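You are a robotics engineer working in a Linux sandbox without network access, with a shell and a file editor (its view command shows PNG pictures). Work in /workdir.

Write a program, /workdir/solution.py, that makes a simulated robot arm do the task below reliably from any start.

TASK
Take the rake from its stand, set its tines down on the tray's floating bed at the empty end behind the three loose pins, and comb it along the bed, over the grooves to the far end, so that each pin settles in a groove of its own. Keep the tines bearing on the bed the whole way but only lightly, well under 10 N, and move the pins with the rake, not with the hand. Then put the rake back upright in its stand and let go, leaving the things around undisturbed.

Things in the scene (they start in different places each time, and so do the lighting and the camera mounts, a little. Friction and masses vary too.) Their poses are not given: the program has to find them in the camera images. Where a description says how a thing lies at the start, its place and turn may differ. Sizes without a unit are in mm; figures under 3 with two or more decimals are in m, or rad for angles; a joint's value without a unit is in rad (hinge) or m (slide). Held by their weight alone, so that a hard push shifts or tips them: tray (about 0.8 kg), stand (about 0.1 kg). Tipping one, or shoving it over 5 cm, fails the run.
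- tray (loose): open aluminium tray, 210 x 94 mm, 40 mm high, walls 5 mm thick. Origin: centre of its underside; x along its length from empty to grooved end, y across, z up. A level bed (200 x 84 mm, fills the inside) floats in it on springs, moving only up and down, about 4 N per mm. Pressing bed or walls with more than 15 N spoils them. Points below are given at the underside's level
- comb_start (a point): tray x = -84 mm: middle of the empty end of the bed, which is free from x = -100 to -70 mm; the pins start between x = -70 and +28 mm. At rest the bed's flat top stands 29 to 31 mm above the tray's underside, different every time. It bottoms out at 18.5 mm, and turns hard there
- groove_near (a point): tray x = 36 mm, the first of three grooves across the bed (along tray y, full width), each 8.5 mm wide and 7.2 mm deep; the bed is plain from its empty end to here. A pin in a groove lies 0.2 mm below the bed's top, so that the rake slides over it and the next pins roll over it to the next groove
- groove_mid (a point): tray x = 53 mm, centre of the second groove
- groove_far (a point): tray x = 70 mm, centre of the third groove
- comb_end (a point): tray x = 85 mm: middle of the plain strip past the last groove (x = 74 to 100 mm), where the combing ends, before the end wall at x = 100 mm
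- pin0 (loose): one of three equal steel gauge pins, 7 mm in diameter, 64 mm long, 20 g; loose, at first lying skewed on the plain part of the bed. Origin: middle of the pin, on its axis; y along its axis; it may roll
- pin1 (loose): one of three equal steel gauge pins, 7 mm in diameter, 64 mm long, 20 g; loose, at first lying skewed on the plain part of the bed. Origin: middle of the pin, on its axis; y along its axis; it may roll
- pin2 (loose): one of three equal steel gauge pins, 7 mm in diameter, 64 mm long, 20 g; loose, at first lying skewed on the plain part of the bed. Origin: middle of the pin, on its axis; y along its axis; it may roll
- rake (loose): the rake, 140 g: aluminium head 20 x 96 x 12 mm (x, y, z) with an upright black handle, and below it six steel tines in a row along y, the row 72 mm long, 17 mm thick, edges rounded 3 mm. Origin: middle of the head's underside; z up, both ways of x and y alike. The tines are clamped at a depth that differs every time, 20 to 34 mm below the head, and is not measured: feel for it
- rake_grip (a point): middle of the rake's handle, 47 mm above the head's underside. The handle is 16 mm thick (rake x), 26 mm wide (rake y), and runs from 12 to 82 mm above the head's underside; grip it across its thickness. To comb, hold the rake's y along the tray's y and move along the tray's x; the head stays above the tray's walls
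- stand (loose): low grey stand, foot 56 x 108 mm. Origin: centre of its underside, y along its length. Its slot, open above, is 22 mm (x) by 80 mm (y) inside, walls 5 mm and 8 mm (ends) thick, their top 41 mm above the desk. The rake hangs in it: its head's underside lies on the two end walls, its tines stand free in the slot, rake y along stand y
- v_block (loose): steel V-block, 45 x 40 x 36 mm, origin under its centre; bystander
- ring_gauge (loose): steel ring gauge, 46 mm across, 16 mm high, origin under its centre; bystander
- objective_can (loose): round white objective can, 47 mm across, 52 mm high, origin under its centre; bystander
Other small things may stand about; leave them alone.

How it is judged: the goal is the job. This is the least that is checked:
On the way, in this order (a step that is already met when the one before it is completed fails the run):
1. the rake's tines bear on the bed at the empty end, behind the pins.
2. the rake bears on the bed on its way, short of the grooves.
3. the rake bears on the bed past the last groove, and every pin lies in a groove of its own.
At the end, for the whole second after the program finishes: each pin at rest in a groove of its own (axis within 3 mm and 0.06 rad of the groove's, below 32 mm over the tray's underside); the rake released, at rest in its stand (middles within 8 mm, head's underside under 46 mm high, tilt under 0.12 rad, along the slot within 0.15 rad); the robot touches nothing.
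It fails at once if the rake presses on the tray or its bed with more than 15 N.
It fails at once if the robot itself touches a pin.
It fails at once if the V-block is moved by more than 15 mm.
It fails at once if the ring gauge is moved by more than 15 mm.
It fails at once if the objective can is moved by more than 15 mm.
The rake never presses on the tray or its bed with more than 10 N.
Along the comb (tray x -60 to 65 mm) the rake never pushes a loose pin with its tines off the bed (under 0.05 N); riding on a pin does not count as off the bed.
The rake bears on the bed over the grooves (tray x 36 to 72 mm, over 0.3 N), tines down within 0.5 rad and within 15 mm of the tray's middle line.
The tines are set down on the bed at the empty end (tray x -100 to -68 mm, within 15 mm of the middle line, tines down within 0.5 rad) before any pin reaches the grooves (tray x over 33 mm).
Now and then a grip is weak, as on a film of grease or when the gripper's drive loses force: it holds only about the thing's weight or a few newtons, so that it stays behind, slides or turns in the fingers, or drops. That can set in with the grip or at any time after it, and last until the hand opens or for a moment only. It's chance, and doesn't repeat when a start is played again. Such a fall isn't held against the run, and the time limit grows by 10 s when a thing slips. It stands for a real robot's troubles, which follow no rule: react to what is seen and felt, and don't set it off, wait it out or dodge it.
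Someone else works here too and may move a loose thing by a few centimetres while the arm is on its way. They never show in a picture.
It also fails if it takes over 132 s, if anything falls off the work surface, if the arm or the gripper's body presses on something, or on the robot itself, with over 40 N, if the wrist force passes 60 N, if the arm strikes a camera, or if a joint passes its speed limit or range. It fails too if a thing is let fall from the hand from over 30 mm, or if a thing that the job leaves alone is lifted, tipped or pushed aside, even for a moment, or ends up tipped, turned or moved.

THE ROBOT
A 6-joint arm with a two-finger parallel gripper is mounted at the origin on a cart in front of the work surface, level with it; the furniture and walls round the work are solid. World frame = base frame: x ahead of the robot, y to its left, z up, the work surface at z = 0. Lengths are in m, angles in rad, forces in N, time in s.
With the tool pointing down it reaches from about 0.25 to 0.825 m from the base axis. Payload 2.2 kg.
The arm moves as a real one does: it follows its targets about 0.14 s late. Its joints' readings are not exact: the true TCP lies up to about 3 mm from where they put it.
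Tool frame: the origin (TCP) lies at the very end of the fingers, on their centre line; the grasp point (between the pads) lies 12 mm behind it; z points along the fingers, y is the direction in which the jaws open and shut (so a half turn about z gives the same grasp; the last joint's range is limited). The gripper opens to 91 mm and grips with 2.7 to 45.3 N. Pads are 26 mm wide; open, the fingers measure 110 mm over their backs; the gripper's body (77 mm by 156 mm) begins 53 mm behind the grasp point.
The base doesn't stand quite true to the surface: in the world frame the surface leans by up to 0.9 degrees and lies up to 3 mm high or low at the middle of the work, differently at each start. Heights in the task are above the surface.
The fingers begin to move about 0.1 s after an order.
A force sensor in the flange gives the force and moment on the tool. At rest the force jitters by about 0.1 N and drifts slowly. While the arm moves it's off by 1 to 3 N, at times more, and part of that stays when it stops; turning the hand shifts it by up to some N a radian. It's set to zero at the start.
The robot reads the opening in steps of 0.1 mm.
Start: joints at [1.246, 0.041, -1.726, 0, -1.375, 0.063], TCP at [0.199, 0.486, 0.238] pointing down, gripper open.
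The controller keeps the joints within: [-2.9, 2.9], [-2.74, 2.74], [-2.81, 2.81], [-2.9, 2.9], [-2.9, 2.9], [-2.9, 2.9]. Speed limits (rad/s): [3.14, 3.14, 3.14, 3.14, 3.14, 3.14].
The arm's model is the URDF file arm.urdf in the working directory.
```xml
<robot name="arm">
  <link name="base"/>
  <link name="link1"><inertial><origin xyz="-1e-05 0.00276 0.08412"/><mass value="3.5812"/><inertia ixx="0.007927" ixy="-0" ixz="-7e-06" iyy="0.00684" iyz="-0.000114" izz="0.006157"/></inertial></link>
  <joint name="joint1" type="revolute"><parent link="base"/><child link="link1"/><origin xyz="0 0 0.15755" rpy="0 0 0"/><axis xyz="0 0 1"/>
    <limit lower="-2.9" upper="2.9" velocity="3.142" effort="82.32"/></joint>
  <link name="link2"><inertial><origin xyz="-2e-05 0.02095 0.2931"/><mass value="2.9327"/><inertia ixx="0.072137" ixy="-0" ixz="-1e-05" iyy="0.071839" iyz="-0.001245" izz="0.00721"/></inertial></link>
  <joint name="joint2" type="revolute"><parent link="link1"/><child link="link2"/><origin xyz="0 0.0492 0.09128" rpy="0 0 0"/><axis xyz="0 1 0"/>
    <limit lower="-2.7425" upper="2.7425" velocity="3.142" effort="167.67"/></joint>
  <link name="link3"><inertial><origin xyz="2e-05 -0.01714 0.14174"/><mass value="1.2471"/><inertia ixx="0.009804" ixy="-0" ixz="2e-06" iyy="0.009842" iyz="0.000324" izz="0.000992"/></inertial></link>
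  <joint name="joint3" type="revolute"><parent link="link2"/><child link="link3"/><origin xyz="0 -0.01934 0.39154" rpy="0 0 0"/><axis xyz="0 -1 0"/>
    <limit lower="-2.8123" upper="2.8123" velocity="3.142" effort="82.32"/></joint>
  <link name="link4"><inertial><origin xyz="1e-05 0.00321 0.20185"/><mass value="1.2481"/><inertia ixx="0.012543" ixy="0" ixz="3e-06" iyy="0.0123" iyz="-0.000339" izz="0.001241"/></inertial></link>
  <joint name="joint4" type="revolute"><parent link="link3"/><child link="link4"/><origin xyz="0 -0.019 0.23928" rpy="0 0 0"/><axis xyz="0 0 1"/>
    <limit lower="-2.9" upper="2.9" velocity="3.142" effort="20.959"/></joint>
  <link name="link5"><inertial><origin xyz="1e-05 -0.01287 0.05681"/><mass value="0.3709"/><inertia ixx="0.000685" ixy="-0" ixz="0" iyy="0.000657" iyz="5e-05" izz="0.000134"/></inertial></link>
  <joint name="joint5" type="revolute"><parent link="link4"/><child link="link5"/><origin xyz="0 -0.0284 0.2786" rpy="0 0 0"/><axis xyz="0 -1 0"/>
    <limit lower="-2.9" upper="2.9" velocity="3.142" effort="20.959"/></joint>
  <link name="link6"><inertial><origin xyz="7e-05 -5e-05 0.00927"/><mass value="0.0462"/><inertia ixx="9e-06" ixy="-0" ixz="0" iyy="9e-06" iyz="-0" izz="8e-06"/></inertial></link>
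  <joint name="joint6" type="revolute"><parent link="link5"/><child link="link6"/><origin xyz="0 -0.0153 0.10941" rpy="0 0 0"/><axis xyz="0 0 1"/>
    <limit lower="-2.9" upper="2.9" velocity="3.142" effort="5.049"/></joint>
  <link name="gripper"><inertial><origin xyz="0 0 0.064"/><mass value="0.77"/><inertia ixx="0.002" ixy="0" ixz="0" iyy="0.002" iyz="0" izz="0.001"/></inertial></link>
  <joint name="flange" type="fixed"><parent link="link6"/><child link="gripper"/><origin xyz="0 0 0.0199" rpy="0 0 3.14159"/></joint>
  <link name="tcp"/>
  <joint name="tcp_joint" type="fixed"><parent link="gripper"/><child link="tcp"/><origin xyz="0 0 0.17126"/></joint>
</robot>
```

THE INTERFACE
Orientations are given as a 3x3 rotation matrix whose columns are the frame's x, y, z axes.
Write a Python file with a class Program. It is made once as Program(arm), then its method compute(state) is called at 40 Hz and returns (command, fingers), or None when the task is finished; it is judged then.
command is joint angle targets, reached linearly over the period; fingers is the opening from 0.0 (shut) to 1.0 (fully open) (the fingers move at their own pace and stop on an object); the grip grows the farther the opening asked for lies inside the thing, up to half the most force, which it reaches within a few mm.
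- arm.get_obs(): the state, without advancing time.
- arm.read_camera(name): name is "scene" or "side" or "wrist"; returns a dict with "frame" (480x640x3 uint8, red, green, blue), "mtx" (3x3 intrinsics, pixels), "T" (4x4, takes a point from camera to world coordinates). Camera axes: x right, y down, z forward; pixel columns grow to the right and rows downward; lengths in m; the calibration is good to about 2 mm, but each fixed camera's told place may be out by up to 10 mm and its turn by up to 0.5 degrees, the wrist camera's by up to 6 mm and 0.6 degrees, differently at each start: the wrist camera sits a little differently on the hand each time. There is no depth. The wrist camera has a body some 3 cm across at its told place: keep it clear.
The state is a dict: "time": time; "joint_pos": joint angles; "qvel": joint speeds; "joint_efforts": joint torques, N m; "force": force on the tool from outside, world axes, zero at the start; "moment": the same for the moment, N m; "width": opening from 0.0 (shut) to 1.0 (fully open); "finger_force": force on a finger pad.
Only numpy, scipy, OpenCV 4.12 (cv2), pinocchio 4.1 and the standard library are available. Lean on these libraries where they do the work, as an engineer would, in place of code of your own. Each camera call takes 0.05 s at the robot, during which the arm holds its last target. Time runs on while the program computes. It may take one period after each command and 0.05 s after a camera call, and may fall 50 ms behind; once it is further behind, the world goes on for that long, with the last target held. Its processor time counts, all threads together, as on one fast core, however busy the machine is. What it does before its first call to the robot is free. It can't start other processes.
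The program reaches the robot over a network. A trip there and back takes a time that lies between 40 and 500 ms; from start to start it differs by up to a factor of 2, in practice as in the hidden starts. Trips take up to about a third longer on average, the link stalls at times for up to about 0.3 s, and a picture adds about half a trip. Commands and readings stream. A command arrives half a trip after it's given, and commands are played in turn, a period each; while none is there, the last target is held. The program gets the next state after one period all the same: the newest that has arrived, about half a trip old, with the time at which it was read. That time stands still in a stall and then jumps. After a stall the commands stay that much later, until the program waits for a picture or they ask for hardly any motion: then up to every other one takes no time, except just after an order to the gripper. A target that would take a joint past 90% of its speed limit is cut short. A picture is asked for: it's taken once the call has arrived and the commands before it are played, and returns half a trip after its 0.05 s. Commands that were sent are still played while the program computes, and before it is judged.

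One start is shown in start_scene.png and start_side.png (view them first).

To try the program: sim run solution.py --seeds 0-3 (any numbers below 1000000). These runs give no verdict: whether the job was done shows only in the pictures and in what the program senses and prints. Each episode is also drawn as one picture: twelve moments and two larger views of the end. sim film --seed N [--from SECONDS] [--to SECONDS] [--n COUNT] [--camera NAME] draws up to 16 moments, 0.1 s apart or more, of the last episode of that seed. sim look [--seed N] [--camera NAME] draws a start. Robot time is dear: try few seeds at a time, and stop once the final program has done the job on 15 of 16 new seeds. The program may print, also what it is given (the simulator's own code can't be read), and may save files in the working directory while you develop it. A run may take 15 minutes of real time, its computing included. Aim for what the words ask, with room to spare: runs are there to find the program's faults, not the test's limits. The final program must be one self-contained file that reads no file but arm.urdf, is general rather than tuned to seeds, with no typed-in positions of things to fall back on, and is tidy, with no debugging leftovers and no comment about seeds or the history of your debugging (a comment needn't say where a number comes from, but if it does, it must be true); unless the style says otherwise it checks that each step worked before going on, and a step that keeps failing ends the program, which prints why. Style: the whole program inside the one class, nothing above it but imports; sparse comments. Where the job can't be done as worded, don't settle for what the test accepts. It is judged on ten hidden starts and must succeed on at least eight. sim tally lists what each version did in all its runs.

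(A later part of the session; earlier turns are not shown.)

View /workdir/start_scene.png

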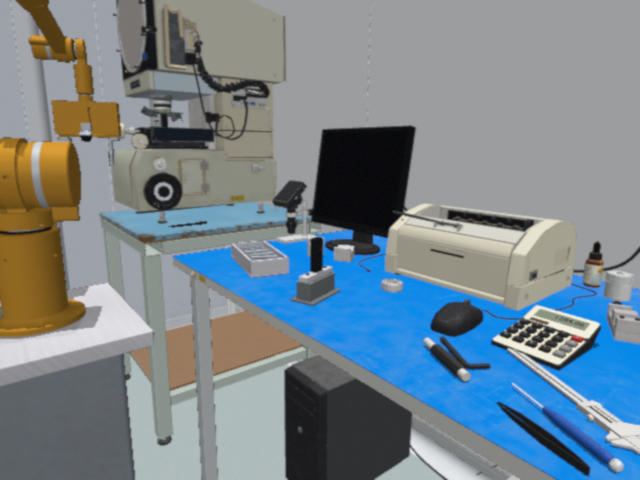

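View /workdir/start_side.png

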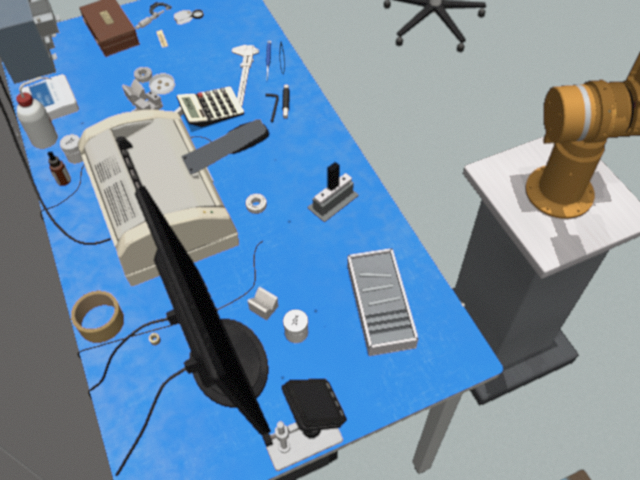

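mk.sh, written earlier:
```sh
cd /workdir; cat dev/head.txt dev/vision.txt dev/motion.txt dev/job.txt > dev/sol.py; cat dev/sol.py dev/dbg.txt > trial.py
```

```bash
cd /workdir && cat dev/head.txt dev/vision.txt
```

```bash
cd /workdir && cat dev/motion.txt dev/dbg.txt dev/mk.sh dev/v.py dev/s.py; ls dev dev/d
```

```bash
cd /workdir && cat dev/job.txt
```

```text
from collections import deque
from itertools import product

import cv2
import numpy as np
import pinocchio as pin
from scipy.optimize import least_squares


class Program:
    """Comb three pins into their grooves with the rake, then put the rake back."""

    class Setback(Exception):
        """A step did not work; it may be tried again."""

    DT = 0.025
    OPENING = 0.091
    PARTS = {"tray": ((-0.105, -0.047, 0), (0.105, 0.047, 0.040)),
             "foot": ((-0.028, -0.054, 0), (0.028, 0.054, 0.004)),
             "tower": ((-0.016, -0.048, 0.004), (0.016, 0.048, 0.041)),
             "head": ((-0.0098, -0.0478, 0.0002), (0.0098, 0.0478, 0.012)),
             "handle": ((-0.0077, -0.0127, 0.012), (0.0077, 0.0127, 0.0817))}
    THINGS = {"tray": ("tray",), "stand": ("foot", "tower"), "rake": ("head", "handle")}
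    HAND = (((-0.039, -0.078, -0.15), (0.039, 0.078, -0.065)),
            ((-0.013, -0.030, -0.065), (0.013, 0.030, 0.0)),
            ((0.066, -0.026, -0.169), (0.100, 0.009, -0.135)))
    # Fixed furniture that overhangs the work area, as boxes that slope along x:
    # the printer's paper support and the microscope's screen.
    KEEP_OUT = (((0.572, -0.342, 0.161), (0.80, -0.285, 0.170), -0.2),
                ((0.67, 0.235, 0.09), (0.79, 0.35, 0.20), 0.0))
    MOUNT_SPREAD = np.array([0.004] * 3 + [0.006] * 3)
    SEAT_SPREAD = np.array([0.0015, 0.002, 0.0003, 0.004, 0.004, 0.02])
    GRIP_SPREAD = np.array([0.001, 0.0015, 0.002, 0.02, 0.003, 0.003])
    # Grasps in order of preference: the hand's lean towards the robot, and the height on the handle.
    GRASPS = ((0, 0.045), (0.35, 0.045), (0.52, 0.036), (0.7, 0.036), (-0.2, 0.074), (-0.2, 0.079))
    TINE_PITCH = 0.0132
    GROOVES = np.array([0.036, 0.053, 0.070])
    ANGLES = np.radians(np.arange(-88.5, 90, 3))
    COMB_START, COMB_END = -0.085, 0.085
    BED_TOP, BED_STIFFNESS, BEARING = 0.030, 4000.0, 3.0
    CARRY = 0.095

    def __init__(self, arm):
        self.arm = arm
        self.model = pin.buildModelFromUrdf("arm.urdf")
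        self.data = self.model.createData()
        self.tcp = self.model.getFrameId("tcp")
        self.SEAT = self.pose(z=0.041)
        self.edges = {}
        for name, parts in self.THINGS.items():
            found = [self.box_edges(self.PARTS[part], 0.005 if name == "tray" else 0.003) for part in parts]
            self.edges[name] = (np.vstack([f[0] for f in found]), np.vstack([f[1] for f in found]),
                                np.repeat(parts, [len(f[0]) for f in found]))
        self.hand_points = np.vstack([self.box_edges(box, 0.006)[0] for box in self.HAND])
        self.history = deque(maxlen=200)
        self.state = self.q = None
        self.fingers = 1.0
        self.eye, self.mount = np.eye(4), np.eye(4)  # wrist camera: told place on the hand, and its correction
        self.scene = {}
        self.evidence = []
        self.grip = None  # the rake's pose in the hand, while it is held
        self.lean, self.grip_height = self.GRASPS[0]
        self.way_out = []  # poses of the rake in the stand's frame, from its seat to the open
        self.bed = None  # the rake's height in the tray's frame as its tines touch: at x = 0, and slope
        self.zero = np.zeros(3)  # the force reading with the rake hanging free
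        self.suspect = self.combed = False
        self.way = np.ones(2)  # the direction in which the shoulder and the elbow last moved
        self.seen, self.sent = np.full(2, -np.inf), deque(maxlen=32)
        self.mark, self.moved = np.zeros(2), np.zeros(2)
        self.fresh = True
        self.steps = self.job()

    def compute(self, state):
        self.state = state
        if self.q is None:
            self.q = np.array(state["joint_pos"])
        self.fresh = not self.history or state["time"] > self.history[-1]["time"]
        if self.fresh:
            self.history.append(state)
        self.follow_reversals()
        try:
            next(self.steps)
        except StopIteration:
            return None
        except self.Setback as why:
            print(f"stopped: {why}")
            return None
        return self.q.copy(), self.fingers

    # ---------------------------------------------------------------- geometry

    @staticmethod
    def pose(x=0.0, y=0.0, z=0.0, yaw=0.0, rx=0.0, ry=0.0):
        T = np.eye(4)
        T[:3, :3] = pin.rpy.rpyToMatrix(rx, ry, yaw)
        T[:3, 3] = x, y, z
        return T

    @staticmethod
    def shift(v):
        T = np.eye(4)
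        T[:3, :3] = pin.exp3(np.asarray(v[3:], float))
        T[:3, 3] = v[:3]
        return T

    @staticmethod
    def gap(A, B):
        D = np.linalg.inv(A) @ B
        return np.r_[D[:3, 3], pin.log3(D[:3, :3])]

    @staticmethod
    def apply(T, points):
        return points @ T[:3, :3].T + T[:3, 3]

    @staticmethod
    def heading(T):
        return np.arctan2(T[1, 0], T[0, 0])

    @staticmethod
    def box_edges(box, step):
        lo, hi = np.array(box)
        points, along = [], []
        for axis in range(3):
            a, b = (axis + 1) % 3, (axis + 2) % 3
            span = hi[axis] - lo[axis] - 0.005
            if span <= 0:
                continue
            for u, v in product((lo[a], hi[a]), (lo[b], hi[b])):
                p = np.empty((int(span / step) + 2, 3))
                p[:, axis] = lo[axis] + 0.0025 + np.linspace(0, span, len(p))
                p[:, a], p[:, b] = u, v
                points.append(p)
                along.append(np.tile(np.eye(3)[axis], (len(p), 1)))
        return np.vstack(points), np.vstack(along)

    # ------------------------------------------------------------------ vision

    def digest(self, shot, wrist):
        rgb = shot["frame"].astype(np.float32)
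        # Glare lays a blurred copy over the picture; the darkest pixels tell how strong it is.
        veil = cv2.GaussianBlur(cv2.resize(rgb, (40, 30), interpolation=cv2.INTER_AREA), (0, 0), 3)
        glare = np.percentile(rgb[2::4, 2::4, 2] / (cv2.resize(veil, (160, 120))[..., 2] + 1), 1)
        rgb = np.maximum(rgb - min(glare, 0.25) * cv2.resize(veil, (640, 480)), 0)
        blue = (rgb[..., 2] - rgb[..., 0]) / (rgb[..., 2] + rgb[..., 0] + 30)
        desk = np.median(blue[::4, ::4][blue[::4, ::4] > 0.2]) if (blue > 0.2).any() else 0.6
        peak = cv2.max(cv2.max(rgb[..., 0], rgb[..., 1]), rgb[..., 2])
        return dict(rgb=shot["frame"], K=shot["mtx"], T=shot["T"], wrist=wrist, jaws=self.jaws(),
                    blue=np.clip((blue / desk - 0.15) / 0.6, 0, 1),
                    lit=np.clip((peak - 15) / 28, 0, 1), grey=np.log(peak + 10), colour=np.log(rgb + 10))

    def camera(self, view, mount=None):
        return view["T"] @ (self.mount if mount is None else mount) if view["wrist"] else view["T"]

    @staticmethod
    def project(K, C, points):
        p = (points - C[:3, 3]) @ C[:3, :3] @ K.T
        return p[..., :2] / np.maximum(p[..., 2:], 1e-3)

    @staticmethod
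    def sample(image, uv):
        uv = uv.astype(np.float32)
        return cv2.remap(image, uv[..., 0], uv[..., 1], cv2.INTER_LINEAR, borderValue=(np.nan,) * 3)

    def solids(self, view, scene):
        out = [(part, T, self.PARTS[part]) for name, T in scene.items() for part in self.THINGS[name]]
        if view["wrist"]:
            hand, y = view["T"] @ np.linalg.inv(self.eye), view["jaws"] / 2
            boxes = [((-0.04, -0.08, -0.15), (0.04, 0.08, -0.112))]
            for lo, hi in (((-0.012, y - 0.0015, -0.1), (0.014, y + 0.011, 0.002)),
                           ((-0.016, y, -0.1), (0.016, y + 0.035, -0.05))):
                boxes += [(lo, hi), ((lo[0], -hi[1], lo[2]), (hi[0], -lo[1], hi[2]))]
            out += [("hand", hand, box) for box in boxes]
        return out

    def cast(self, origin, rays, solids):
        """Name and range of the first solid on each ray."""
        ranges = [np.full(len(rays), 1e3)]
        for _, T, box in solids:
            slabs = (np.array(box) - (origin - T[:3, 3]) @ T[:3, :3])[:, None] / (rays @ T[:3, :3] + 1e-12)
            near, far = slabs.min(0).max(1), slabs.max(0).min(1)
            ranges.append(np.where((near < far) & (near > 0), near, np.inf))
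        names = np.array(["desk"] + [s[0] for s in solids])
        return names[np.argmin(ranges, 0)], np.min(ranges, 0)

    def outline(self, view, scene, name):
        """Visible contour points of a thing, their outward normals and the map that shows them."""
        C, T, solids = self.camera(view), scene[name], self.solids(view, scene)
        points, along, parts = self.edges[name]
        rays = self.apply(T, points) - C[:3, 3]
        side = np.cross(rays, along @ T[:3, :3].T)
        side /= np.linalg.norm(side, axis=1, keepdims=True)
        hit_a, _ = self.cast(C[:3, 3], rays + 0.0006 * side, solids)
        hit_b, _ = self.cast(C[:3, 3], rays - 0.0006 * side, solids)
        _, reach = self.cast(C[:3, 3], rays, solids)
        flip = hit_a == parts
        beyond = np.where(flip, hit_b, hit_a)
        side[flip] *= -1
        kind = np.select([parts == "handle", beyond == "desk", parts == "head"], ["lit", "blue", "grey"], "")
        uv = self.project(view["K"], C, rays + C[:3, 3])
        keep = ((flip != (hit_b == parts)) & (reach > 0.995) & (beyond != "hand") & (kind != "")
                & (uv > 3).all(1) & (uv < (636, 476)).all(1))
        return points[keep], side[keep] @ T[:3, :3], kind[keep]

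    def search(self, view, names, centre, radius, step, yaws):
        """Best upright pose, on a grid, of things that stand together; and its score."""
        C = self.camera(view)
        axis = np.arange(-radius, radius + 1e-6, step)
        grid = np.array([(centre[0] + x, centre[1] + y, 0) for x, y in product(axis, axis)])
        middle = self.sample(view["blue"], self.project(view["K"], C, grid + (0, 0, 0.035))[None])[0]
        grid = grid[middle < 0.5]
        maps = {k: cv2.blur(view[k], (3, 3)) for k in ("blue", "lit")}
        best = (-1.0, None)
        for yaw in yaws if len(grid) else ():
            base = self.pose(*centre[:2], yaw=yaw)
            scene = {name: base @ self.SEAT if name == "rake" else base for name in names}
            total, count = 0.0, 0
            for name in names:
                points, normal, kind = self.outline(view, scene, name)
                for key, image in maps.items():
                    pick = np.flatnonzero(kind == key)[::3]
                    for sign in (1, -1) if len(pick) else ():
                        p = self.apply(scene[name], points[pick] + sign * 0.005 * normal[pick]) - base[:3, 3]
                        seen = self.sample(image, self.project(view["K"], C, grid[:, None] + p))
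                        total = total + np.nan_to_num(seen if sign > 0 else 1 - seen, nan=0.5).sum(1)
                    count += len(pick)
            if count and total.max() / count - 1 > best[0]:
                best = (total.max() / count - 1, self.pose(*grid[total.argmax()], yaw))
        return best[1], best[0]

    def match(self, view, scene, name, reach):
        """Image edges that lie within reach (pixels) of a thing's contour."""
        points, normal, kind = self.outline(view, scene, name)
        C, T = self.camera(view), scene[name]
        uv = self.project(view["K"], C, self.apply(T, points))
        n = self.project(view["K"], C, self.apply(T, points + 1e-3 * normal)) - uv
        n /= np.linalg.norm(n, axis=1, keepdims=True)
        steps = np.arange(-reach - 1.5, reach + 1.6, 0.5)
        rise = np.zeros((len(uv), len(steps) - 4))
        for key in set(kind):
            line = self.sample(view[key], uv[kind == key, None] + steps[:, None] * n[kind == key, None])
            change = np.nan_to_num(line[:, 4:] - line[:, :-4])
            rise[kind == key] = np.minimum(np.abs(change) * 1.5, 1) * (reach < 5) if key == "grey" else change
        steps = steps[2:-2]
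        top = (rise * (1 - 0.4 * np.abs(steps) / reach)).argmax(1)
        found = rise[np.arange(len(uv)), top] > 0.45
        weight = np.maximum(rise, 0) ** 2 * (np.abs(steps - steps[top, None]) <= 1.5)
        offset = (weight @ steps) / (weight.sum(1) + 1e-9)
        telling = kind == "lit" if name == "rake" else kind != ""
        return points[found], n[found], ((uv * n).sum(1) + offset)[found], telling[found], telling.sum()

    def fit(self, views, scene, free, calibrate=False, reaches=(14, 8, 4, 2.5, 2)):
        """Fit things to their contours. free maps a name to its prior: (pose or carrier, spread).
        Returns the scene and, for each thing, the worst share of its contour that any view confirms."""
        scene, names = dict(scene), list(free)

        def unpack(x):
            poses = {name: scene[name] @ self.shift(x[6 * i:6 * i + 6]) for i, name in enumerate(names)}
            return poses, self.mount @ self.shift(x[-6:]) if calibrate else self.mount

        def misses(pairs, poses, mount):
            return [(self.project(view["K"], self.camera(view, mount), self.apply(poses[name], p)) * n).sum(1) - d
                    for view, name, (p, n, d, *_) in pairs]

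        def residual(x, pairs, scale):
            poses, mount = unpack(x)
            r = np.concatenate(misses(pairs, poses, mount)) / scale
            out = [0.7 * np.sign(r) * np.sqrt(np.log1p(r * r))]
            for name, (prior, spread) in free.items():
                seated = isinstance(prior, str)
                pivot = self.pose(z=self.grip_height if name == "rake" and not seated else 0)
                prior = poses[prior] @ self.SEAT if seated else prior
                out.append(self.gap(prior @ pivot, poses[name] @ pivot) / spread)
            return np.concatenate(out + [self.gap(np.eye(4), mount) / self.MOUNT_SPREAD])

        for reach in reaches:
            pairs = [(view, name, self.match(view, scene, name, reach)) for view in views for name in names]
            x = least_squares(residual, np.zeros(6 * (len(names) + calibrate)), x_scale=0.01, max_nfev=6,
                              args=(pairs, reach / 4)).x
            poses, self.mount = unpack(x)
            scene.update(poses)
        shares = {name: [] for name in names}
        for (_, name, (*_, telling, count)), r in zip(pairs, misses(pairs, scene, self.mount)):
            if count >= 6:
                shares[name].append((np.abs(r[telling]) < 2).sum() / count)
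        return scene, {name: min(s, default=0.0) for name, s in shares.items()}

    def fit_rake(self, view, scene, guesses, spread):
        """Best fit of the rake, started from the likeliest of many guesses; and its share."""
        def support(T):
            found = self.match(view, dict(scene, rake=T), "rake", 4.5)
            return found[3].sum() / (found[4] + 4) + 0.003 * len(found[0])

        fits = [self.fit([view], dict(scene, rake=T), dict(rake=(T, spread)), reaches=(8, 4, 2.5))
                for T in sorted(guesses, key=support)[-4:]]
        scene, share = max(fits, key=lambda f: support(f[0]["rake"]) + f[1]["rake"])
        return scene["rake"], share["rake"]

    def on_desk(self, T):
        return self.pose(T[0, 3], T[1, 3], 0, self.heading(T)), np.array([0.05, 0.05, 0.003, 0.007, 0.007, 0.5])

    def bed_picture(self, view, scene, z, key="grey"):
        """The bed at 1 mm a pixel, x along the columns; NaN where it is hidden."""
        y, x = np.mgrid[-42:43, -100:101] * 1e-3
        points, C = self.apply(scene["tray"], np.dstack([x, y, np.full_like(x, z)])), self.camera(view)
        picture = self.sample(view[key], self.project(view["K"], C, points))
        hit, reach = self.cast(C[:3, 3], points.reshape(-1, 3) - C[:3, 3], self.solids(view, scene))
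        rim = self.apply(np.linalg.inv(scene["tray"]), C[:3, 3] + (points - C[:3, 3]) * reach.reshape(*x.shape, 1))
        shown = (hit.reshape(x.shape) == "tray") & (np.abs(rim[..., :2]) < (0.0995, 0.0415)).all(2)
        picture[~shown] = np.nan
        return picture

    def filled_grooves(self, view):
        """A groove is darker than the bed beside it, unless a pin lies in it."""
        picture = self.bed_picture(view, self.scene, self.BED_TOP - 0.001)[17:-17]
        contrast = []
        for column in np.rint(self.GROOVES * 1e3).astype(int) + 100:
            lands = picture[:, column + np.array([-9, -8, 8, 9])].mean(1)
            contrast.append(np.median(np.nan_to_num(picture[:, column - 2:column + 3].max(1) - lands, nan=-1)))
        self.contrast = contrast
        return np.array(contrast) > -0.08

    def pin_evidence(self, view, scene):
        """For each angle and place on the bed: how much the picture shows a pin there, and how much of it is in sight."""
        picture = cv2.GaussianBlur(self.bed_picture(view, scene, self.BED_TOP + 0.0035, "colour"), (3, 3), 0.8)
        picture = picture @ np.float32([[1 / 3, 1, 0], [1 / 3, -1, -1], [1 / 3, 0, 1]])  # brightness and two tints
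        closed = cv2.morphologyEx(np.nan_to_num(picture[..., 0]), cv2.MORPH_CLOSE, np.ones((1, 13)))
        picture[:, 127:180, 0] += (closed - picture[..., 0])[:, 127:180]  # fill in the grooves
        y, x = np.mgrid[:85, :201]
        ky, kx = np.mgrid[-33:34, -33:34]
        evidence = []
        for c, s in zip(np.cos(self.ANGLES), np.sin(self.ANGLES)):
            left, right = (self.sample(picture, np.dstack([x - d * s, y + d * c])) for d in (-5.5, 5.5))
            # A pin is a little brighter than the bed on both sides; a gap between shadows is much brighter.
            ridge = np.interp((picture - np.fmax(left, right))[..., 0], (-0.02, 0.12, 0.45, 0.6), (-0.3, 1, 1, -0.2))
            tint = np.clip(picture - (left + right) / 2, -0.1, 0.1)[..., 1:]
            bar = np.clip(1.5 - np.abs(ky * c - kx * s), 0, 1) * (np.abs(kx * c + ky * s) < 32)
            mean = cv2.filter2D(np.nan_to_num(np.dstack([ridge, np.isfinite(ridge), tint])).astype(np.float32), -1,
                                bar / bar.sum(), borderType=cv2.BORDER_CONSTANT)
            score = mean[..., 0] * (1 + np.minimum(12 * np.hypot(mean[..., 2], mean[..., 3]), 0.6))
            fits = (np.abs(y - 42) < min(44 - 32 * abs(s) - 3.5 * c, 32)) & (np.abs(x - 100) < min(102 - 32 * c, 84))
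            in_groove = (abs(s) > 0.97) & (x > 131) & (x < 176)
            evidence.append((score * (fits & ~in_groove), mean[..., 1]))
        return np.array(evidence)

    def loose_pins(self, count):
        """Up to count pins, as (x, y, angle from the tray's x), from the views since pins were last pushed."""
        total = np.sum(self.evidence, axis=0)
        scores, pins = total[:, 0] / (0.7 * total[:, 1] + 0.3 * len(self.evidence)), []
        y, x = np.mgrid[-42:43, -100:101] * 1e-3
        self.scores = []
        while len(pins) < count and scores.max() > 0.65:
            k, row, column = np.unravel_index(scores.argmax(), scores.shape)
            self.scores.append(scores.max())
            pins.append((x[row, column], y[row, column], self.ANGLES[k]))
            dx, dy, c, s = x - x[row, column], y - y[row, column], np.cos(self.ANGLES[k]), np.sin(self.ANGLES[k])
            scores[:, (np.abs(dy * c - dx * s) < 0.0065) & (np.abs(dx * c + dy * s) < 0.045)] = -1
        return pins

    def grooved_end_first(self, view, tray):
        """Turn the tray's pose about if the dark stripes of the grooves are at its -x end."""
        profile = np.median(self.bed_picture(view, dict(tray=tray), 0.028)[15:-15], axis=0)
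        wave = np.exp(2j * np.pi * np.arange(51) / 17)
        stripes = [abs(np.nansum(p[128:179] * wave)) for p in (profile, profile[::-1])]
        return tray if stripes[0] > stripes[1] else tray @ self.pose(yaw=np.pi)
```

```text

    def look(self, camera="wrist"):
        yield from self.wait(0.2)
        return self.digest(self.arm.read_camera(camera), camera == "wrist")

    def locate(self, view, names, fixed=(), radius=0.06):
        """Refresh the poses of things that stand together, searching if they are not where they were."""
        base = names[0]
        start = {name: self.scene[name] for name in (*names, *fixed)}
        for searched in (False, True):
            if searched:
                yaws = self.heading(start[base]) + np.arange(-0.45, 0.46, 0.075)
                found, _ = self.search(view, names, start[base][:3, 3], radius, 0.004, yaws)
                if found is None:
                    break
                start.update({name: found @ self.SEAT if name == "rake" else found for name in names})
            free = {name: (base, self.SEAT_SPREAD) if name == "rake" else self.on_desk(start[name]) for name in names}
            scene, share = self.fit([view], start, free)
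            self.note("locate", view, scene, share)
            if share[base] > (0.5 if searched else 0.75) and share.get("rake", 1) > 0.4:
                moved = np.linalg.norm(scene[base][:2, 3] - self.scene[base][:2, 3])
                self.scene.update({name: scene[name] for name in names})
                return moved
        raise self.Setback(f"cannot see the {' with the '.join(names)}")

    def note(self, *a):
        pass

    # ------------------------------------------------------------------ motion

    def fk(self, q):
        pin.framesForwardKinematics(self.model, self.data, np.asarray(q))
        return self.data.oMf[self.tcp].homogeneous.copy()

    def ik(self, T, q):
        q = q.copy()
        for _ in range(60):
            error = self.gap(self.fk(q), T)
            if np.abs(error).max() < 1e-6:
                return q if (np.abs(q) < self.model.upperPositionLimit - 0.03).all() else None
            J = pin.computeFrameJacobian(self.model, self.data, q, self.tcp)
            step = np.linalg.solve(J.T @ J + 1e-6 * np.eye(6), J.T @ error)
            q += step * min(1.0, 0.3 / np.abs(step).max())
        return None

    def solve(self, T, near=None):
        q = self.ik(T, self.q if near is None else near)
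        if q is None:
            raise self.Setback("a pose is out of reach")
        return q

    def jaws(self):
        return self.state["width"] * self.OPENING

    def force(self, count=4):
        return np.mean([s["force"] for s in list(self.history)[-count:]], axis=0)

    def follow_reversals(self):
        joints = np.asarray(self.state["joint_pos"][1:3])
        turned = self.seen - self.way * joints > 3e-4
        self.way[turned] *= -1
        stepped = np.abs(joints - self.mark) > 2e-4
        self.mark[stepped], self.moved[stepped] = joints[stepped], self.state["time"]
        self.seen = np.where(turned, self.way * joints, np.maximum(self.seen, self.way * joints))
        self.sent.append(self.q[1:3])

    def slack(self):
        """How far the target has run from a shoulder or elbow that may be stuck, and how much too low that leaves the hand."""
        target = self.way * self.q[1:3]
        lag = self.seen - target
        lag = np.where((lag > 0) | (self.state["time"] - self.moved > 0.9), lag, 0)
        turned_back = (self.way * np.array(self.sent)).max(0) - target
        J = pin.computeFrameJacobian(self.model, self.data, self.q, self.tcp, pin.LOCAL_WORLD_ALIGNED)
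        return max(*np.abs(lag), *turned_back), -J[2, 1:3] @ (self.way * np.clip(lag, -0.002, 0.002))

    def tick(self):
        yield
        if self.grip is not None and self.jaws() < 0.011:
            raise self.Setback("the rake fell from the hand")

    def wait(self, seconds):
        for _ in range(round(seconds / self.DT)):
            yield from self.tick()

    def settle(self):
        for _ in range(80):
            if np.abs(self.state["joint_pos"] - self.q).max() < 0.004 and np.abs(self.state["qvel"]).max() < 0.01:
                return
            yield from self.tick()

    def move(self, T, speed=0.2, straight=True):
        """Smooth move of the hand, bowed towards the robot if furniture is in the way. It backs off from a bump."""
        T0, goal = self.fk(self.q), None if straight else self.solve(T)
        way, rest, trail = pin.log6(np.linalg.inv(T0) @ T).vector, self.force(), []
        length, turn = np.linalg.norm(way[:3]), np.linalg.norm(way[3:])

        def along(u, bow):
            return self.pose(x=-bow * np.sin(np.pi * u)) @ T0 @ pin.exp6(u * way).homogeneous

        bow = 0.0 if length < 0.11 else max((0.0, 0.03, 0.06), key=lambda bow: min(
            0.012, *(self.clearance(along(u, bow), self.grip) for u in np.linspace(0.05, 0.95, 12))))
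        path = [self.q]
        for u in np.linspace(0, 1, 41)[1:]:
            path.append(self.solve(along(u, bow), path[-1]) if straight else path[0] + u * (goal - path[0]))
        pace = max(length / speed, 2.4 * np.sqrt(length * 0.2 / max(speed, 0.2)), 0.3) / 40
        marks = np.r_[0, np.cumsum(np.maximum(np.abs(np.diff(path, axis=0)).max(1), pace))]
        count = int(marks[-1] / self.DT)
        for u in np.arange(1, count + 1) / count:
            trail.append(self.q)
            at = marks[-1] * u ** 3 * (10 - 15 * u + 6 * u * u)
            self.q = np.array([np.interp(at, marks, joint) for joint in np.transpose(path)])
            yield from self.tick()
            if np.linalg.norm(self.force() - rest) > 12 + 12 * turn:
                for self.q in trail[:-40:-1]:
                    yield from self.tick()
                raise self.Setback("the hand met something on its way")

    def feel_down(self, travel, lead, threshold=1.1):
        """Lower the hand until it meets a force, never more than lead ahead of the newest reading.
        Returns the force reading just before the touch, or None if nothing was met."""
        T0, done, trace = self.fk(self.q), 0.0, []
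        for _ in range(800):
            sunk = T0[2, 3] - self.fk(self.state["joint_pos"])[2, 3]
            if self.fresh and sunk > -0.002:
                trace.append((sunk, *self.state["force"]))
            if len(trace) > 8:
                past = np.array(trace[:-4])
                clear = past[past[:, 0] < sunk - 0.0006]
                rest = np.median(clear[-50:, 1:] if len(clear) > 4 else past[:8, 1:], axis=0)
                if self.force()[2] - rest[2] > threshold:
                    return rest
            if sunk > travel - 0.0003:
                break
            done = max(done, min(done + 3 * lead * self.DT, sunk + lead, travel))
            self.q = self.solve(self.pose(z=-done) @ T0)
            yield from self.tick()
        return None

    # -------------------------------------------------------------- hand poses

    def hold(self, lean, height):
        """The hand in the rake's frame, leaning towards the rake's +y."""
        s, c = np.sin(lean), np.cos(lean)
        T = np.eye(4)
        T[:3, :3] = [[0, -1, 0], [-c, 0, -s], [s, 0, -c]]
        T[:3, 3] = (0, 0, height) + 0.012 * T[:3, 2]
        return T

    def facing(self, T):
        """The half turn, or none, that points a thing's y at the robot."""
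        return self.pose(yaw=0 if T[:2, 1] @ T[:2, 3] < 0 else np.pi)

    def vantage(self, point, turn, lean, distance):
        T = self.pose(yaw=np.arctan2(point[1], point[0]) + np.pi / 2 + turn) @ self.hold(lean, 0)
        T[:3, 3] += point - self.apply(T @ self.eye, np.array([0, -0.15, 1]) * distance)
        return T

    def over_tray(self, x, y, z, tilt=0.0, yaw=0.0):
        """The hand that holds the rake at a point of the tray, tilted about the tip of one end tine."""
        tray, tip = self.scene["tray"], self.pose(0, -0.033 * np.sign(tilt), -0.024)
        rake = tray @ self.pose(x, y, z, yaw) @ tip @ self.pose(rx=tilt) @ np.linalg.inv(tip) @ self.facing(tray)
        return rake @ np.linalg.inv(self.grip)

    def in_stand(self, rake):
        return self.scene["stand"] @ rake @ np.linalg.inv(self.grip)

    def clearance(self, hand, grip=None):
        """Distance from the overhanging furniture; if negative, how far the hand would have to draw back."""
        points = self.hand_points
        if grip is not None:
            points = np.vstack([points, self.apply(grip, self.edges["rake"][0])])
        points = self.apply(hand, points) - (0, 0, self.scene["stand"][2, 3])
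        room = np.inf
        for lo, hi, slope in self.KEEP_OUT:
            level = points - np.outer(np.maximum(points[:, 0] - lo[0], 0), (0, 0, slope))
            aside = np.maximum(lo - level, level - hi)[:, 1:].max(1)
            room = min(room, np.maximum(lo[0] - points[:, 0], np.where(aside > 0, aside, -1)).min())
        return room

    def plan_grasp(self, grasps):
        """The plainest grasp and way out of the stand that clear the furniture, or else those that come nearest."""
        stand, tray, heel = self.scene["stand"], self.scene["tray"], self.pose(y=0.048)
        tipped = self.pose(0, 0.0035, 0.003) @ self.SEAT @ heel @ self.pose(rx=-0.3) @ np.linalg.inv(heel)
        ways_out = [self.SEAT, self.pose(z=0.04) @ self.SEAT], [self.SEAT, tipped, self.pose(z=0.031) @ tipped]
        combing = [tray @ self.pose(x, 0, 0.057) @ self.facing(tray) for x in (self.COMB_START, 0, self.COMB_END)]
        plans = []
        for way_out, grasp in product(ways_out, grasps):
            hold = self.hold(*grasp)
            stops = [stand @ A @ self.shift(u * self.gap(A, B))
                     for A, B in zip(way_out, way_out[1:]) for u in np.linspace(0, 1, 5)] + combing
            room = min(0.008, *(self.clearance(T @ hold, np.linalg.inv(hold)) for T in stops))
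            if all(self.ik(T @ hold, self.q) is not None for T in stops[-4:]):
                plans.append((room, grasp, way_out[1:]))
                if room == 0.008:
                    break
        if not plans or max(plan[0] for plan in plans) < -0.025:
            raise self.Setback("the hand cannot get at the rake without striking the furniture")
        self.room, (self.lean, self.grip_height), self.way_out = max(plans, key=lambda plan: plan[0])


import pickle, time, traceback
_Base = Program
class Program(_Base):
    def __init__(s, arm):
        s.log=[]; s.notes=[]; s.dbg=None; super().__init__(arm)
    def note(s, tag, view, scene, info):
        s.notes.append(dict(tag=tag,t=s.state['time'],frame=view['rgb'].astype('u1'),mtx=view['K'],T=view['T'],wrist=view['wrist'],jaws=view['jaws'],scene={k:v.copy() for k,v in scene.items()},mount=s.mount.copy(),eye=s.eye.copy(),info=info,grip=s.grip))
        with np.printoptions(precision=3,suppress=True,linewidth=200,legacy='1.25'):
            if VERBOSE or tag in ('pins','regrip'): print('%.1f'%s.state['time'],tag,str(info).replace('array','').replace(', dtype=float32',''),{k:np.r_[v[:3,3],s.heading(v)] for k,v in scene.items()} if tag in ('locate','calib') else '')
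    def locate(s,view,names,*a,**k):
        m=super().locate(view,names,*a,**k)
        if m>.004 and s.state['time']>8: print('%.1f'%s.state['time'],names[0],'moved %.0f mm'%(m*1e3))
        return m
    def compute(s, st):
        s.dbg=None
        try: r=super().compute(st)
        except Exception: traceback.print_exc(file=__import__('sys').stdout); r=None
        g=s.steps;names=[]
        while g is not None and g.gi_frame is not None: names.append(g.gi_code.co_name); g=g.gi_yieldfrom
        s.log.append(dict(st,cmd=s.q.copy(),dbg=s.dbg,where='/'.join(names),fing=s.fingers))
        if st['time']>129: r=None; print('DEBUG CUT')
        if r is None:
            key='%05d'%int(abs(s.notes[0]['scene'][next(iter(s.notes[0]['scene']))][0,3])*1e5) if s.notes else 'x'
            fn=f'dev/d/r{int(time.time()*1000)}.pk';pickle.dump((s.notes,s.log),open(fn,'wb'))
            D=np.array([l['dbg'] for l in s.log if l['dbg'] is not None]).reshape(-1,9);D=D[D[:,5]>0]
            print(fn,'combed',s.combed,'minshare',{t:round(float(min([n['info'][0] if t=='grip' else min(n['info'].values()) for n in s.notes if n['tag']==t],default=-1)),2) for t in ('grip','locate','calib')},'lean %.0f'%np.degrees(s.lean),s.grip_height,len(s.way_out),'room %.1f'%(1e3*getattr(s,'room',0)),'bed',s.bed,'Fz %.1f..%.1f Fxy %.1f'%(D[:,8].min(),D[:,8].max(),np.hypot(D[:,6],D[:,7]).max()) if len(D) else '')
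        return r
VERBOSE=False
cd /workdir; cat dev/head.txt dev/vision.txt dev/motion.txt dev/job.txt > dev/sol.py; cat dev/sol.py dev/dbg.txt > trial.py
import sys,pickle,glob
sys.path.insert(0,'dev');from plot import plot
from sol import *
np.set_printoptions(precision=4,suppress=True,linewidth=170,legacy='1.25')
def load(k):
    return pickle.load(open(sorted(glob.glob('dev/d/r*'))[k] if isinstance(k,int) else glob.glob(f'dev/d/r*{k}.pk')[0],'rb'))
def mk(n):
    p=Program(None);p.eye=n['eye'];p.mount=n['mount'];p.state=dict(width=n['jaws']/.091);p.scene=dict(n['scene']);p.grip=n['grip']
    return p,p.digest(n,n['wrist'])
def draw(n,ov=True):
    p,v=mk(n);im=n['frame'][:,:,::-1].copy();sc=n['scene']
    for k in sc if ov else ():
        P,N,kk=p.outline(v,sc,k)
        for u,c in zip(p.project(v['K'],p.camera(v),p.apply(sc[k],P)),kk): im[int(u[1]+.5),int(u[0]+.5)]={'blue':(0,0,255),'lit':(0,255,255),'grey':(0,255,0)}[c]
    cv2.putText(im,'%s %.1f'%(n['tag'],n['t']),(5,470),0,.7,(255,255,255),2);return im
def grid(ims,c=3):
    ims=ims+[0*ims[0]]*(-len(ims)%c);return np.vstack([np.hstack(ims[i:i+c]) for i in range(0,len(ims),c)])
def curves(L,fn,t0=0,t1=999):
    p=Program(None);L=[l for l in L if t0<l['time']<t1];t=np.array([l['time'] for l in L]);D=np.array([l['dbg'] if l['dbg'] is not None else [np.nan]*9 for l in L])
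    if np.isnan(D).all(): D[:]=0
    Q=np.array([l['joint_pos'] for l in L]);C=np.array([l['cmd'] for l in L])
    plot(fn,t,[('F',[l['force'] for l in L]),('load',D[:,6:]),('height cmd, bed',D[:,3:5]*1e3),('x,y,yaw',D[:,:3]*(1e3,1e3,57.3)),('z',[1e3*p.fk(q)[2,3] for q in Q]),('cmd-q mrad j2 j3',((C-Q)[:,1:3]*1e3).clip(-5,5)),('width mm, finger N',[[min(l['width']*91,25),l['finger_force']] for l in L])],H=170)
if __name__=='__main__':
    k=sys.argv[1];N,L=load(int(k) if k[0]=='-' else k)
    idx=[int(a) for a in sys.argv[2].split(',')] if len(sys.argv)>2 else range(len(N))
    cv2.imwrite('/tmp/a.png',grid([draw(N[i]) for i in idx]));curves(L,'/tmp/b.png',*map(float,sys.argv[3:]))
from v import *
k=sys.argv[1];N,L=load(k);t0,t1=map(float,sys.argv[2:4]);G=[n for n in N if n['tag'] in('grip','regrip','find') and t0<n['t']<t1]
for n in G:
    p,v=mk(n);H=n['T']@np.linalg.inv(n['eye']);R=n['scene']['rake'];print(n['tag'],round(n['t'],1),n['info'],'rake z %.1f'%(R[2,3]*1e3),pin.rpy.matrixToRpy(R[:3,:3]),'tcp z %.1f'%(H[2,3]*1e3))
cv2.imwrite(sys.argv[4]+'a.png',grid([draw(n)[90:480,180:500] for n in G[:12]],6));curves(L,sys.argv[4]+'b.png',t0,t1)
dev:
a1.py
a2.py
a3.py
a4.py
d
dbg.txt
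exp1.txt
geo.py
head.txt
head0.txt
job.txt
mk.sh
motion.txt
plot.py
poses.npy
s.py
show.py
side
sol.py
t1.py
t10.py
t2.py
t3.py
t4.py
t5.py
t6.py
t7.py
t8.py
t9.py
v.py
vision.txt
w.py
z.py

dev/d:
p1799217774296_85987.pk
p1799217798148_86587.pk
p1799217821627_85311.pk
q1799217978898_85987.pk
r1799218875089.pk
r1799219253211.pk
r1799219620988.pk
r1799219650499.pk
r1799219951825.pk
r1799220275178.pk
r1799220412802.pk
r1799220694097.pk
r1799220866086.pk
r1799220979975.pk
r1799221076196.pk
r1799221206602.pk
r1799221262666.pk
r1799221273241.pk
r1799221558126.pk
r1799221566439.pk
r1799221571896.pk
r1799221644081.pk
r1799221649214.pk
r1799221677225.pk
r1799221705700.pk
r1799221714004.pk
r1799221739579.pk
r1799221766929.pk
r1799221780859.pk
```

```text

    # --------------------------------------------------------------------- job

    def job(self):
        yield from self.survey()
        for setbacks in range(7):
            try:
                if setbacks:
                    yield from self.recover()
                if self.grip is None:
                    yield from self.take_rake()
                if not self.combed and setbacks < 5:
                    yield from self.comb()
                yield from self.put_back()
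                break
            except self.Setback as why:
                print(f"{self.state['time']:.1f} s: {why}")
        else:
            raise self.Setback("too many steps failed")
        if not self.combed:
            raise self.Setback("the rake is back, but not every pin lies in a groove")

    def survey(self):
        """Find the things from the side camera, then calibrate the wrist camera on the tray."""
        view = self.digest(self.arm.read_camera("side"), False)
        ahead = (0.55, 0.0)
        tray, a = self.search(view, ["tray"], ahead, 0.42, 0.010, np.arange(0, np.pi, 0.15))
        stand, b = self.search(view, ["stand", "rake"], ahead, 0.42, 0.007, np.arange(0, np.pi, 0.22))
        if min(a, b) < 0.25:
            raise self.Setback("cannot find the tray and the rake")
        scene, _ = self.fit([view], dict(tray=tray, stand=stand, rake=stand @ self.SEAT),
                            dict(tray=self.on_desk(tray), stand=self.on_desk(stand), rake=("stand", self.SEAT_SPREAD)),
                            reaches=(6, 3, 2))
        stand = scene["stand"] @ self.facing(scene["stand"])
        self.scene = dict(tray=self.grooved_end_first(view, scene["tray"]), stand=stand, rake=stand @ self.SEAT)
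        self.eye = np.linalg.inv(self.fk(self.q)) @ self.arm.read_camera("wrist")["T"]
        views = []
        for turn, lean in ((0.7, 0.0), (-0.7, 0.45)) * 3:
            yield from self.move(self.vantage(self.scene["tray"][:3, 3], turn, lean, 0.36), 0.3, straight=False)
            views = views[-1:] + [(yield from self.look())]
            self.locate(views[-1], ["tray"])
            if len(views) == 2:
                tray = self.scene["tray"]
                scene, share = self.fit(views, dict(tray=tray), dict(tray=self.on_desk(tray)), True, (20, 12, 6, 3, 2))
                self.note("calib", views[0], scene, share)
                if share["tray"] > 0.6 and (np.abs(self.gap(np.eye(4), self.mount)) < 2.5 * self.MOUNT_SPREAD).all():
                    self.scene.update(scene)
                    self.evidence = [self.pin_evidence(view, scene) for view in views]
                    return
                self.mount = np.eye(4)
        raise self.Setback("the wrist camera's views of the tray do not agree")

    def take_rake(self):
        pair = ["stand", "rake"]
        yield from self.move(self.vantage(self.scene["rake"][:3, 3], 0, 0.5, 0.31), 0.3)
        self.locate((yield from self.look()), pair)
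        self.plan_grasp(self.GRASPS)
        hold = self.hold(self.lean, self.grip_height)
        self.fingers = 0.042 / self.OPENING
        for back in (0.07, 0.0):
            for _ in range(3):
                yield from self.move(self.scene["rake"] @ hold @ self.pose(z=-back), 0.2 if back else 0.07 if self.room > 0.005 else 0.03)
                if self.locate((yield from self.look()), pair) < 0.008:
                    break
        yield from self.close_on_rake()
        for rake in self.way_out[:-1]:
            yield from self.move(self.in_stand(rake), 0.03)
        yield from self.lift(self.in_stand(self.way_out[-1])[2, 3] - self.fk(self.q)[2, 3])
        yield from self.move(self.before_stand(0.084 if self.lean > 0 else self.CARRY))

    def before_stand(self, height):
        back = 0.08 if len(self.way_out) > 1 else 0.07 * np.sin(max(self.lean, 0))
        return self.in_stand(self.pose(0, back, height))

    def close_on_rake(self):
        hold = self.hold(self.lean, self.grip_height)
        yield from self.move(self.scene["rake"] @ hold, 0.05)
        self.fingers = 0.0
        for _ in range(140):
            yield
            if self.jaws() < 0.024 and np.ptp([s["width"] for s in list(self.history)[-6:]]) < 0.002:
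                break
        if abs(self.jaws() - 0.016) > 0.003:
            raise self.Setback("the fingers did not close on the handle")
        self.grip, self.suspect = np.linalg.inv(hold), False

    def open_fingers(self, opening):
        self.grip, self.fingers = None, opening / self.OPENING
        for _ in range(80):
            yield
            if self.jaws() > opening - 0.004:
                return

    def weak(self):
        return self.suspect or self.state["finger_force"] < 14 or abs(self.jaws() - 0.016) > 0.0015

    def check_grip(self, view):
        """Measure the rake's pose in the hand; the grip is suspect if it has changed."""
        hand = view["T"] @ np.linalg.inv(self.eye)
        scene = dict(self.scene, rake=hand @ self.grip)
        rake, share = self.fit_rake(view, scene, [scene["rake"]], self.GRIP_SPREAD)
        if share < 0.7:
            other = self.fit_rake(view, scene, self.slips(scene["rake"]), self.GRIP_SPREAD * (1, 2, 2, 2, 1, 1))
            rake, share = other if other[1] > share + 0.1 else (rake, share)
        change = self.gap(scene["rake"], rake)
        self.note("grip", view, dict(scene, rake=rake), (share, change))
        if share < 0.35:
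            raise self.Setback("cannot see the rake in the hand")
        self.grip, self.scene["rake"] = np.linalg.inv(hand) @ rake, rake
        if np.linalg.norm(change[:3]) > 0.0045 or abs(change[3]) > 0.07:
            print(f"{self.state['time']:.1f} s: the rake has slipped in the fingers")
            self.suspect = True

    def slips(self, rake):
        pivot = self.pose(z=self.grip_height)
        return [rake @ pivot @ self.pose(z=z, rx=turn) @ np.linalg.inv(pivot)
                for z, turn in product(np.arange(-0.045, 0.016, 0.005), np.arange(-0.4, 0.41, 0.08))]

    def regrip(self):
        """With the rake standing on something, open the fingers a little and take a fresh hold."""
        self.check_grip((yield from self.look()))
        yield from self.open_fingers(0.032)
        view = yield from self.look()
        rake = self.scene["rake"]
        upright = self.pose(*rake[:3, 3], self.heading(rake))
        guesses = [upright @ self.pose(0, y, z) for y, z in product(np.arange(-3, 4) * 0.004, np.arange(-3, 4) * 0.004)]
        rake, share = self.fit_rake(view, self.scene, guesses, np.array([0.003, 0.003, 0.003, 0.01, 0.02, 0.03]))
        self.note("regrip", view, dict(self.scene, rake=rake), share)
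        if share < 0.4:
            raise self.Setback("cannot see the rake between the fingers")
        self.scene["rake"] = self.pose(*rake[:3, 3], self.heading(rake))
        yield from self.close_on_rake()

    def lift(self, height):
        """Raise the rake from what it stands on, and see that it comes along."""
        for _ in range(3):
            if self.weak():
                yield from self.regrip()
            hand = self.fk(self.q)
            rake = hand @ self.grip
            yield from self.move(self.pose(z=height) @ hand, 0.05)
            view = yield from self.look()
            self.check_grip(view)
            if not self.weak():
                return view
            drop = self.scene["rake"][2, 3] - rake[2, 3]
            if drop > 0.004:
                yield from self.move(self.pose(z=0.004) @ rake @ np.linalg.inv(self.grip), 0.05)
            yield from self.feel_down(0.008, 0.0012)
            self.suspect = True
        raise self.Setback("the fingers cannot hold the rake")

    def recover(self):
        if self.grip is not None and self.jaws() > 0.011:
            hand = self.fk(self.q)
            yield from self.move(self.pose(z=max(0.0, 0.085 - (hand @ self.grip)[2, 3])) @ hand, 0.05)
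            self.check_grip((yield from self.look()))
            return
        yield from self.open_fingers(0.042)
        yield from self.move(self.fk(self.q) @ self.pose(z=-0.06), 0.1)
        self.scene["rake"] = self.scene["stand"] @ self.SEAT

    def comb(self):
        passes = cleared = turned = 0
        while True:
            filled, pins = yield from self.inspect_tray()
            if passes and filled.all():
                self.combed = True
                return
            if passes == 2 or self.state["time"] > 108:
                return
            reach = [(x - 0.032 * np.cos(a) - 0.0035 * abs(np.sin(a)), x, y, a) for x, y, a in pins]
            rear = min(reach, default=(0.0,))
            askew = [(x, y, a) for x, y, a in pins if abs(a) < 0.9 and -0.01 < x < 0.06]
            if rear[0] < -0.0775:
                if cleared == 2:
                    return
                cleared += 1
                yield from self.clear_empty_end(*rear[1:])
                continue
            start = np.clip((rear[0] - 0.1) / 2, -0.089, self.COMB_START)
            if askew and turned < 2:
                if not turned and not passes:
                    yield from self.set_down(start, 0, tight=rear[0] < -0.073)
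                    yield from self.sweep([(start, 0, 0), (start, 0, 0)])
                    yield from self.lift(0.022)
                turned += 1
                yield from self.turn_pin(*max(askew))
                continue
            yield from self.set_down(start, 0, tight=rear[0] < -0.073)
            yield from self.sweep([(start, 0, 0), (self.COMB_END, 0, 0)])
            passes += 1
            yield from self.lift(0.022)

    def inspect_tray(self):
        back = 0.07 * np.sin(self.lean) * self.facing(self.scene["tray"])[0, 0]
        view = yield from self.hover(-0.012, back, self.CARRY + 0.005)
        self.evidence.append(self.pin_evidence(view, self.scene))
        filled = self.filled_grooves(view)
        pins = self.loose_pins(3 - filled.sum())
        self.note("pins", view, self.scene, (filled.astype(int), np.array(self.contrast), np.array(self.scores), (np.array(pins).reshape(-1, 3) * (1e3, 1e3, 57.3)).round().tolist()))
        return filled, pins

    def hover(self, x, y, z):
        yield from self.move(self.over_tray(x, y, z))
        view = yield from self.look()
        self.check_grip(view)
        self.locate(view, ["tray"], ["rake"])
        return view

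    def clear_empty_end(self, x, y, angle):
        """Push a pin out of the empty end with one end tine of the tilted rake."""
        side = -np.sign(angle)
        run = 1 / np.tan(abs(angle))
        # The tine goes down as near the pin's rear end as the gap to the end wall allows.
        out = np.clip((x + 0.0775 - 0.0035 / abs(np.sin(angle))) / run + side * y - 0.003, -0.02, 0.024)
        tilt, y = -0.43 * side, side * (out - 0.033)
        yield from self.set_down(-0.089, y, tilt=tilt, tight=True)
        yield from self.sweep([(-0.089, y, 0), (-0.066, y, 0)], tilt)
        yield from self.move(self.pose(z=0.035) @ self.fk(self.q), 0.05)

    def turn_pin(self, x, y, angle):
        """Straddle a pin that lies along the tray with two tines, twist it round and take it off the grooves."""
        def room(yaw):
            return 0.0405 - 0.036 * np.cos(yaw) - 0.0085 * abs(np.sin(yaw))

        def miss(choice):
            off = abs(y + choice[0] * np.sin(angle) - choice[1] * np.cos(angle))
            return max(off - room(angle), 0) + 0.05 * (abs(choice[0]) + abs(choice[1]))

        along, slot = min(product((0, -0.007, 0.007), self.TINE_PITCH * np.arange(-2, 3)), key=miss)
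        x, y = x + along * np.cos(angle), y + along * np.sin(angle)
        side = -np.sign(slot) or np.sign(angle)
        corners = []
        # The pin slides freely between the tines, so they only ever move across it.
        for yaw in np.linspace(angle, 1.25 * side, 12):
            limit = max(0.039 - 0.032 * abs(np.sin(yaw)) - 0.0035 * np.cos(yaw), 0)
            middle = np.clip(np.clip(y, -limit, limit) - slot * np.cos(yaw), -room(yaw), room(yaw))
            x, y = x - np.tan(yaw) * (middle + slot * np.cos(yaw) - y), middle + slot * np.cos(yaw)
            corners.append((x + slot * np.sin(yaw), middle, yaw))
        back = max(x - 0.024, 0)
        x, y = x - back, y + back / np.tan(yaw)
        corners += [(x + slot * np.sin(a), y - slot * np.cos(yaw), a) for a in (yaw, 1.45 * side)]
        yield from self.set_down(*corners[0], tight=True, on_pin=True)
        yield from self.sweep(corners, on_pin=True)
        self.evidence.append(self.pin_evidence((yield from self.lift(0.022)), self.scene))

    def set_down(self, x, y, yaw=0.0, tilt=0.0, tight=False, on_pin=False):
        """Feel for the bed with the tines; in a tight place, from above the walls."""
        highest = self.BED_TOP + 0.034 if self.bed is None else self.bed[0] + self.bed[1] * x
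        lowest = self.BED_TOP + 0.020 if self.bed is None else highest
        top = highest + (0.012 if tight else 0.005)
        yield from self.hover(x, 0 if tilt else y, self.CARRY - 0.008)
        if tilt or yaw:
            yield from self.move(self.over_tray(x, y, self.CARRY - 0.008, tilt, yaw))
        yield from self.move(self.over_tray(x, y, top, tilt, yaw), 0.05)
        self.zero = yield from self.feel_down(top - lowest + 0.006, *((0.001, 2.0) if on_pin else (0.0012, 1.1)))
        if self.zero is None:
            self.bed = None
            raise self.Setback("the tines found no bed")
        if self.touch(tilt)[2] > highest + (0.0088 if on_pin else 0.005):
            raise self.Setback("the tines came down on a pin or a wall")

    def touch(self, tilt):
        """Where in the tray the rake is, with the height it would have were it just touching the bed."""
        offset = self.fk(self.state["joint_pos"]) @ self.grip - self.over_tray(0, 0, 0, tilt) @ self.grip
        pressed = (self.state["force"][2] - self.zero[2]) / self.BED_STIFFNESS
        return offset[:3, 3] @ self.scene["tray"][:3, :3] + (0, 0, pressed)

    def sweep(self, corners, tilt=0.0, on_pin=False):
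        self.evidence = []
        for _ in range(4):
            corners = yield from self.stroke(np.array(corners, float), tilt, on_pin)
            if not corners:
                return
            if tilt:
                self.suspect = True
                return
            print(f"{self.state['time']:.1f} s: the grip is giving way")
            yield from self.regrip()
            rake = self.gap(self.over_tray(0, 0, 0) @ self.grip, self.fk(self.q) @ self.grip)
            corners.insert(0, (*self.touch(tilt)[:2], rake[5]))
        raise self.Setback("the fingers cannot hold the rake")

    def stroke(self, corners, tilt, on_pin):
        """Draw the tines along the bed, bearing lightly. Returns the corners left over if the grip gives way."""
        marks = np.r_[0, np.cumsum(np.linalg.norm(np.diff(corners, axis=0) * (1, 1, 0.03), axis=1) + 1e-6)]
        origin, _, first = self.touch(tilt)
        height = self.scene["tray"][:3, 2] @ ((self.fk(self.q) - self.over_tray(0, 0, 0, tilt)) @ self.grip)[:3, 3]
        bed, doubt = np.array([first, 0.0]), np.diag([3e-4, 0.006]) ** 2
        gone = pace = held = dwell = 0.0
        trail = []
        for _ in range(int((marks[-1] / 0.008 + 15) / self.DT)):
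            at, _, level = self.touch(tilt)
            if self.fresh:  # Kalman filter on the bed's height and slope
                H = np.array([1, at - origin])
                doubt[0, 0] += 2e-5 ** 2
                gain = doubt @ H / (H @ doubt @ H + 2.5e-4 ** 2)
                bed = bed + gain * (level - H @ bed)
                doubt -= np.outer(gain, H @ doubt)
            if self.weak() or bed[0] + bed[1] * (at - origin) < first - 0.0028 - 0.012 * abs(at - origin) - 0.007 * on_pin:
                yield from self.settle()
                return list(corners[1:][marks[1:] >= gone])
            # The shoulder and elbow stick when they reverse: hold the path until they are seen to follow.
            slack, sag = self.slack()
            load = self.force() - self.zero
            pace = min(pace + 0.08, np.clip((0.0017 - slack) / 5e-4, 0, 1) * (1.0 < load[2] < 6.5))
            held = held + self.DT if pace < 0.1 and load[2] > 4.0 else 0.0
            speed = np.interp(at, (-0.02, 0.0), (0.018, 0.012))
            gone = min(gone + pace * speed * self.DT, marks[-1])
            x, y, yaw = (np.interp(gone, marks, c) for c in corners.T)
            aim = bed[0] + bed[1] * (x - origin) - self.BEARING / self.BED_STIFFNESS
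            aim += 0.4 * sag + 0.001 * max(held - 3.0, 0)
            height += np.clip(aim - height, -0.0015 * self.DT, 0.004 * self.DT)
            trail.append(self.q)
            self.q = self.solve(self.over_tray(x, y, height, tilt, yaw))
            self.dbg = (x, y, yaw, height, bed[0] + bed[1] * (x - origin), pace, *load)
            yield from self.tick()
            if np.hypot(*load[:2]) > 4.0 + 9 * np.ptp(corners[:, 2]):  # turning the hand shifts the reading
                for self.q in trail[:-45:-3]:
                    yield from self.tick()
                raise self.Setback("the rake jammed")
            dwell += self.DT * (gone == marks[-1] and abs(at - x) < 0.001)
            if dwell > 0.5:
                if not on_pin:
                    slope = bed[1] * (marks[-1] > 0.1)
                    self.bed = np.array([bed[0] + bed[1] * (at - origin) - slope * at, slope])
                return []
        raise self.Setback("the rake does not get along the bed")

    def put_back(self):
        depth = 0.034 if self.bed is None else self.bed[0] - self.BED_TOP
        yield from self.move(self.before_stand(self.CARRY))
        view = yield from self.look()
        self.check_grip(view)
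        if self.locate(view, ["stand"], ["rake"]) > 0.008:
            self.plan_grasp([(self.lean, self.grip_height)])
        yield from self.move(self.in_stand(self.pose(z=depth - 0.034) @ self.way_out[-1]))
        if (yield from self.feel_down(0.011, 0.003, 2.5)) is not None:
            raise self.Setback("the tines missed the slot")
        for rake in self.way_out[-2::-1]:
            yield from self.move(self.in_stand(rake), 0.04)
        yield from self.move(self.in_stand(self.pose(z=0.004) @ self.SEAT), 0.025)
        yield from self.feel_down(0.010, 0.0018, 1.5)
        yield from self.move(self.fk(self.state["joint_pos"]))
        yield from self.open_fingers(0.042)
        yield from self.move(self.fk(self.q) @ self.pose(z=-0.07), 0.1)
        self.scene["rake"] = self.scene["stand"] @ self.SEAT
        self.locate((yield from self.look()), ["stand", "rake"])
```

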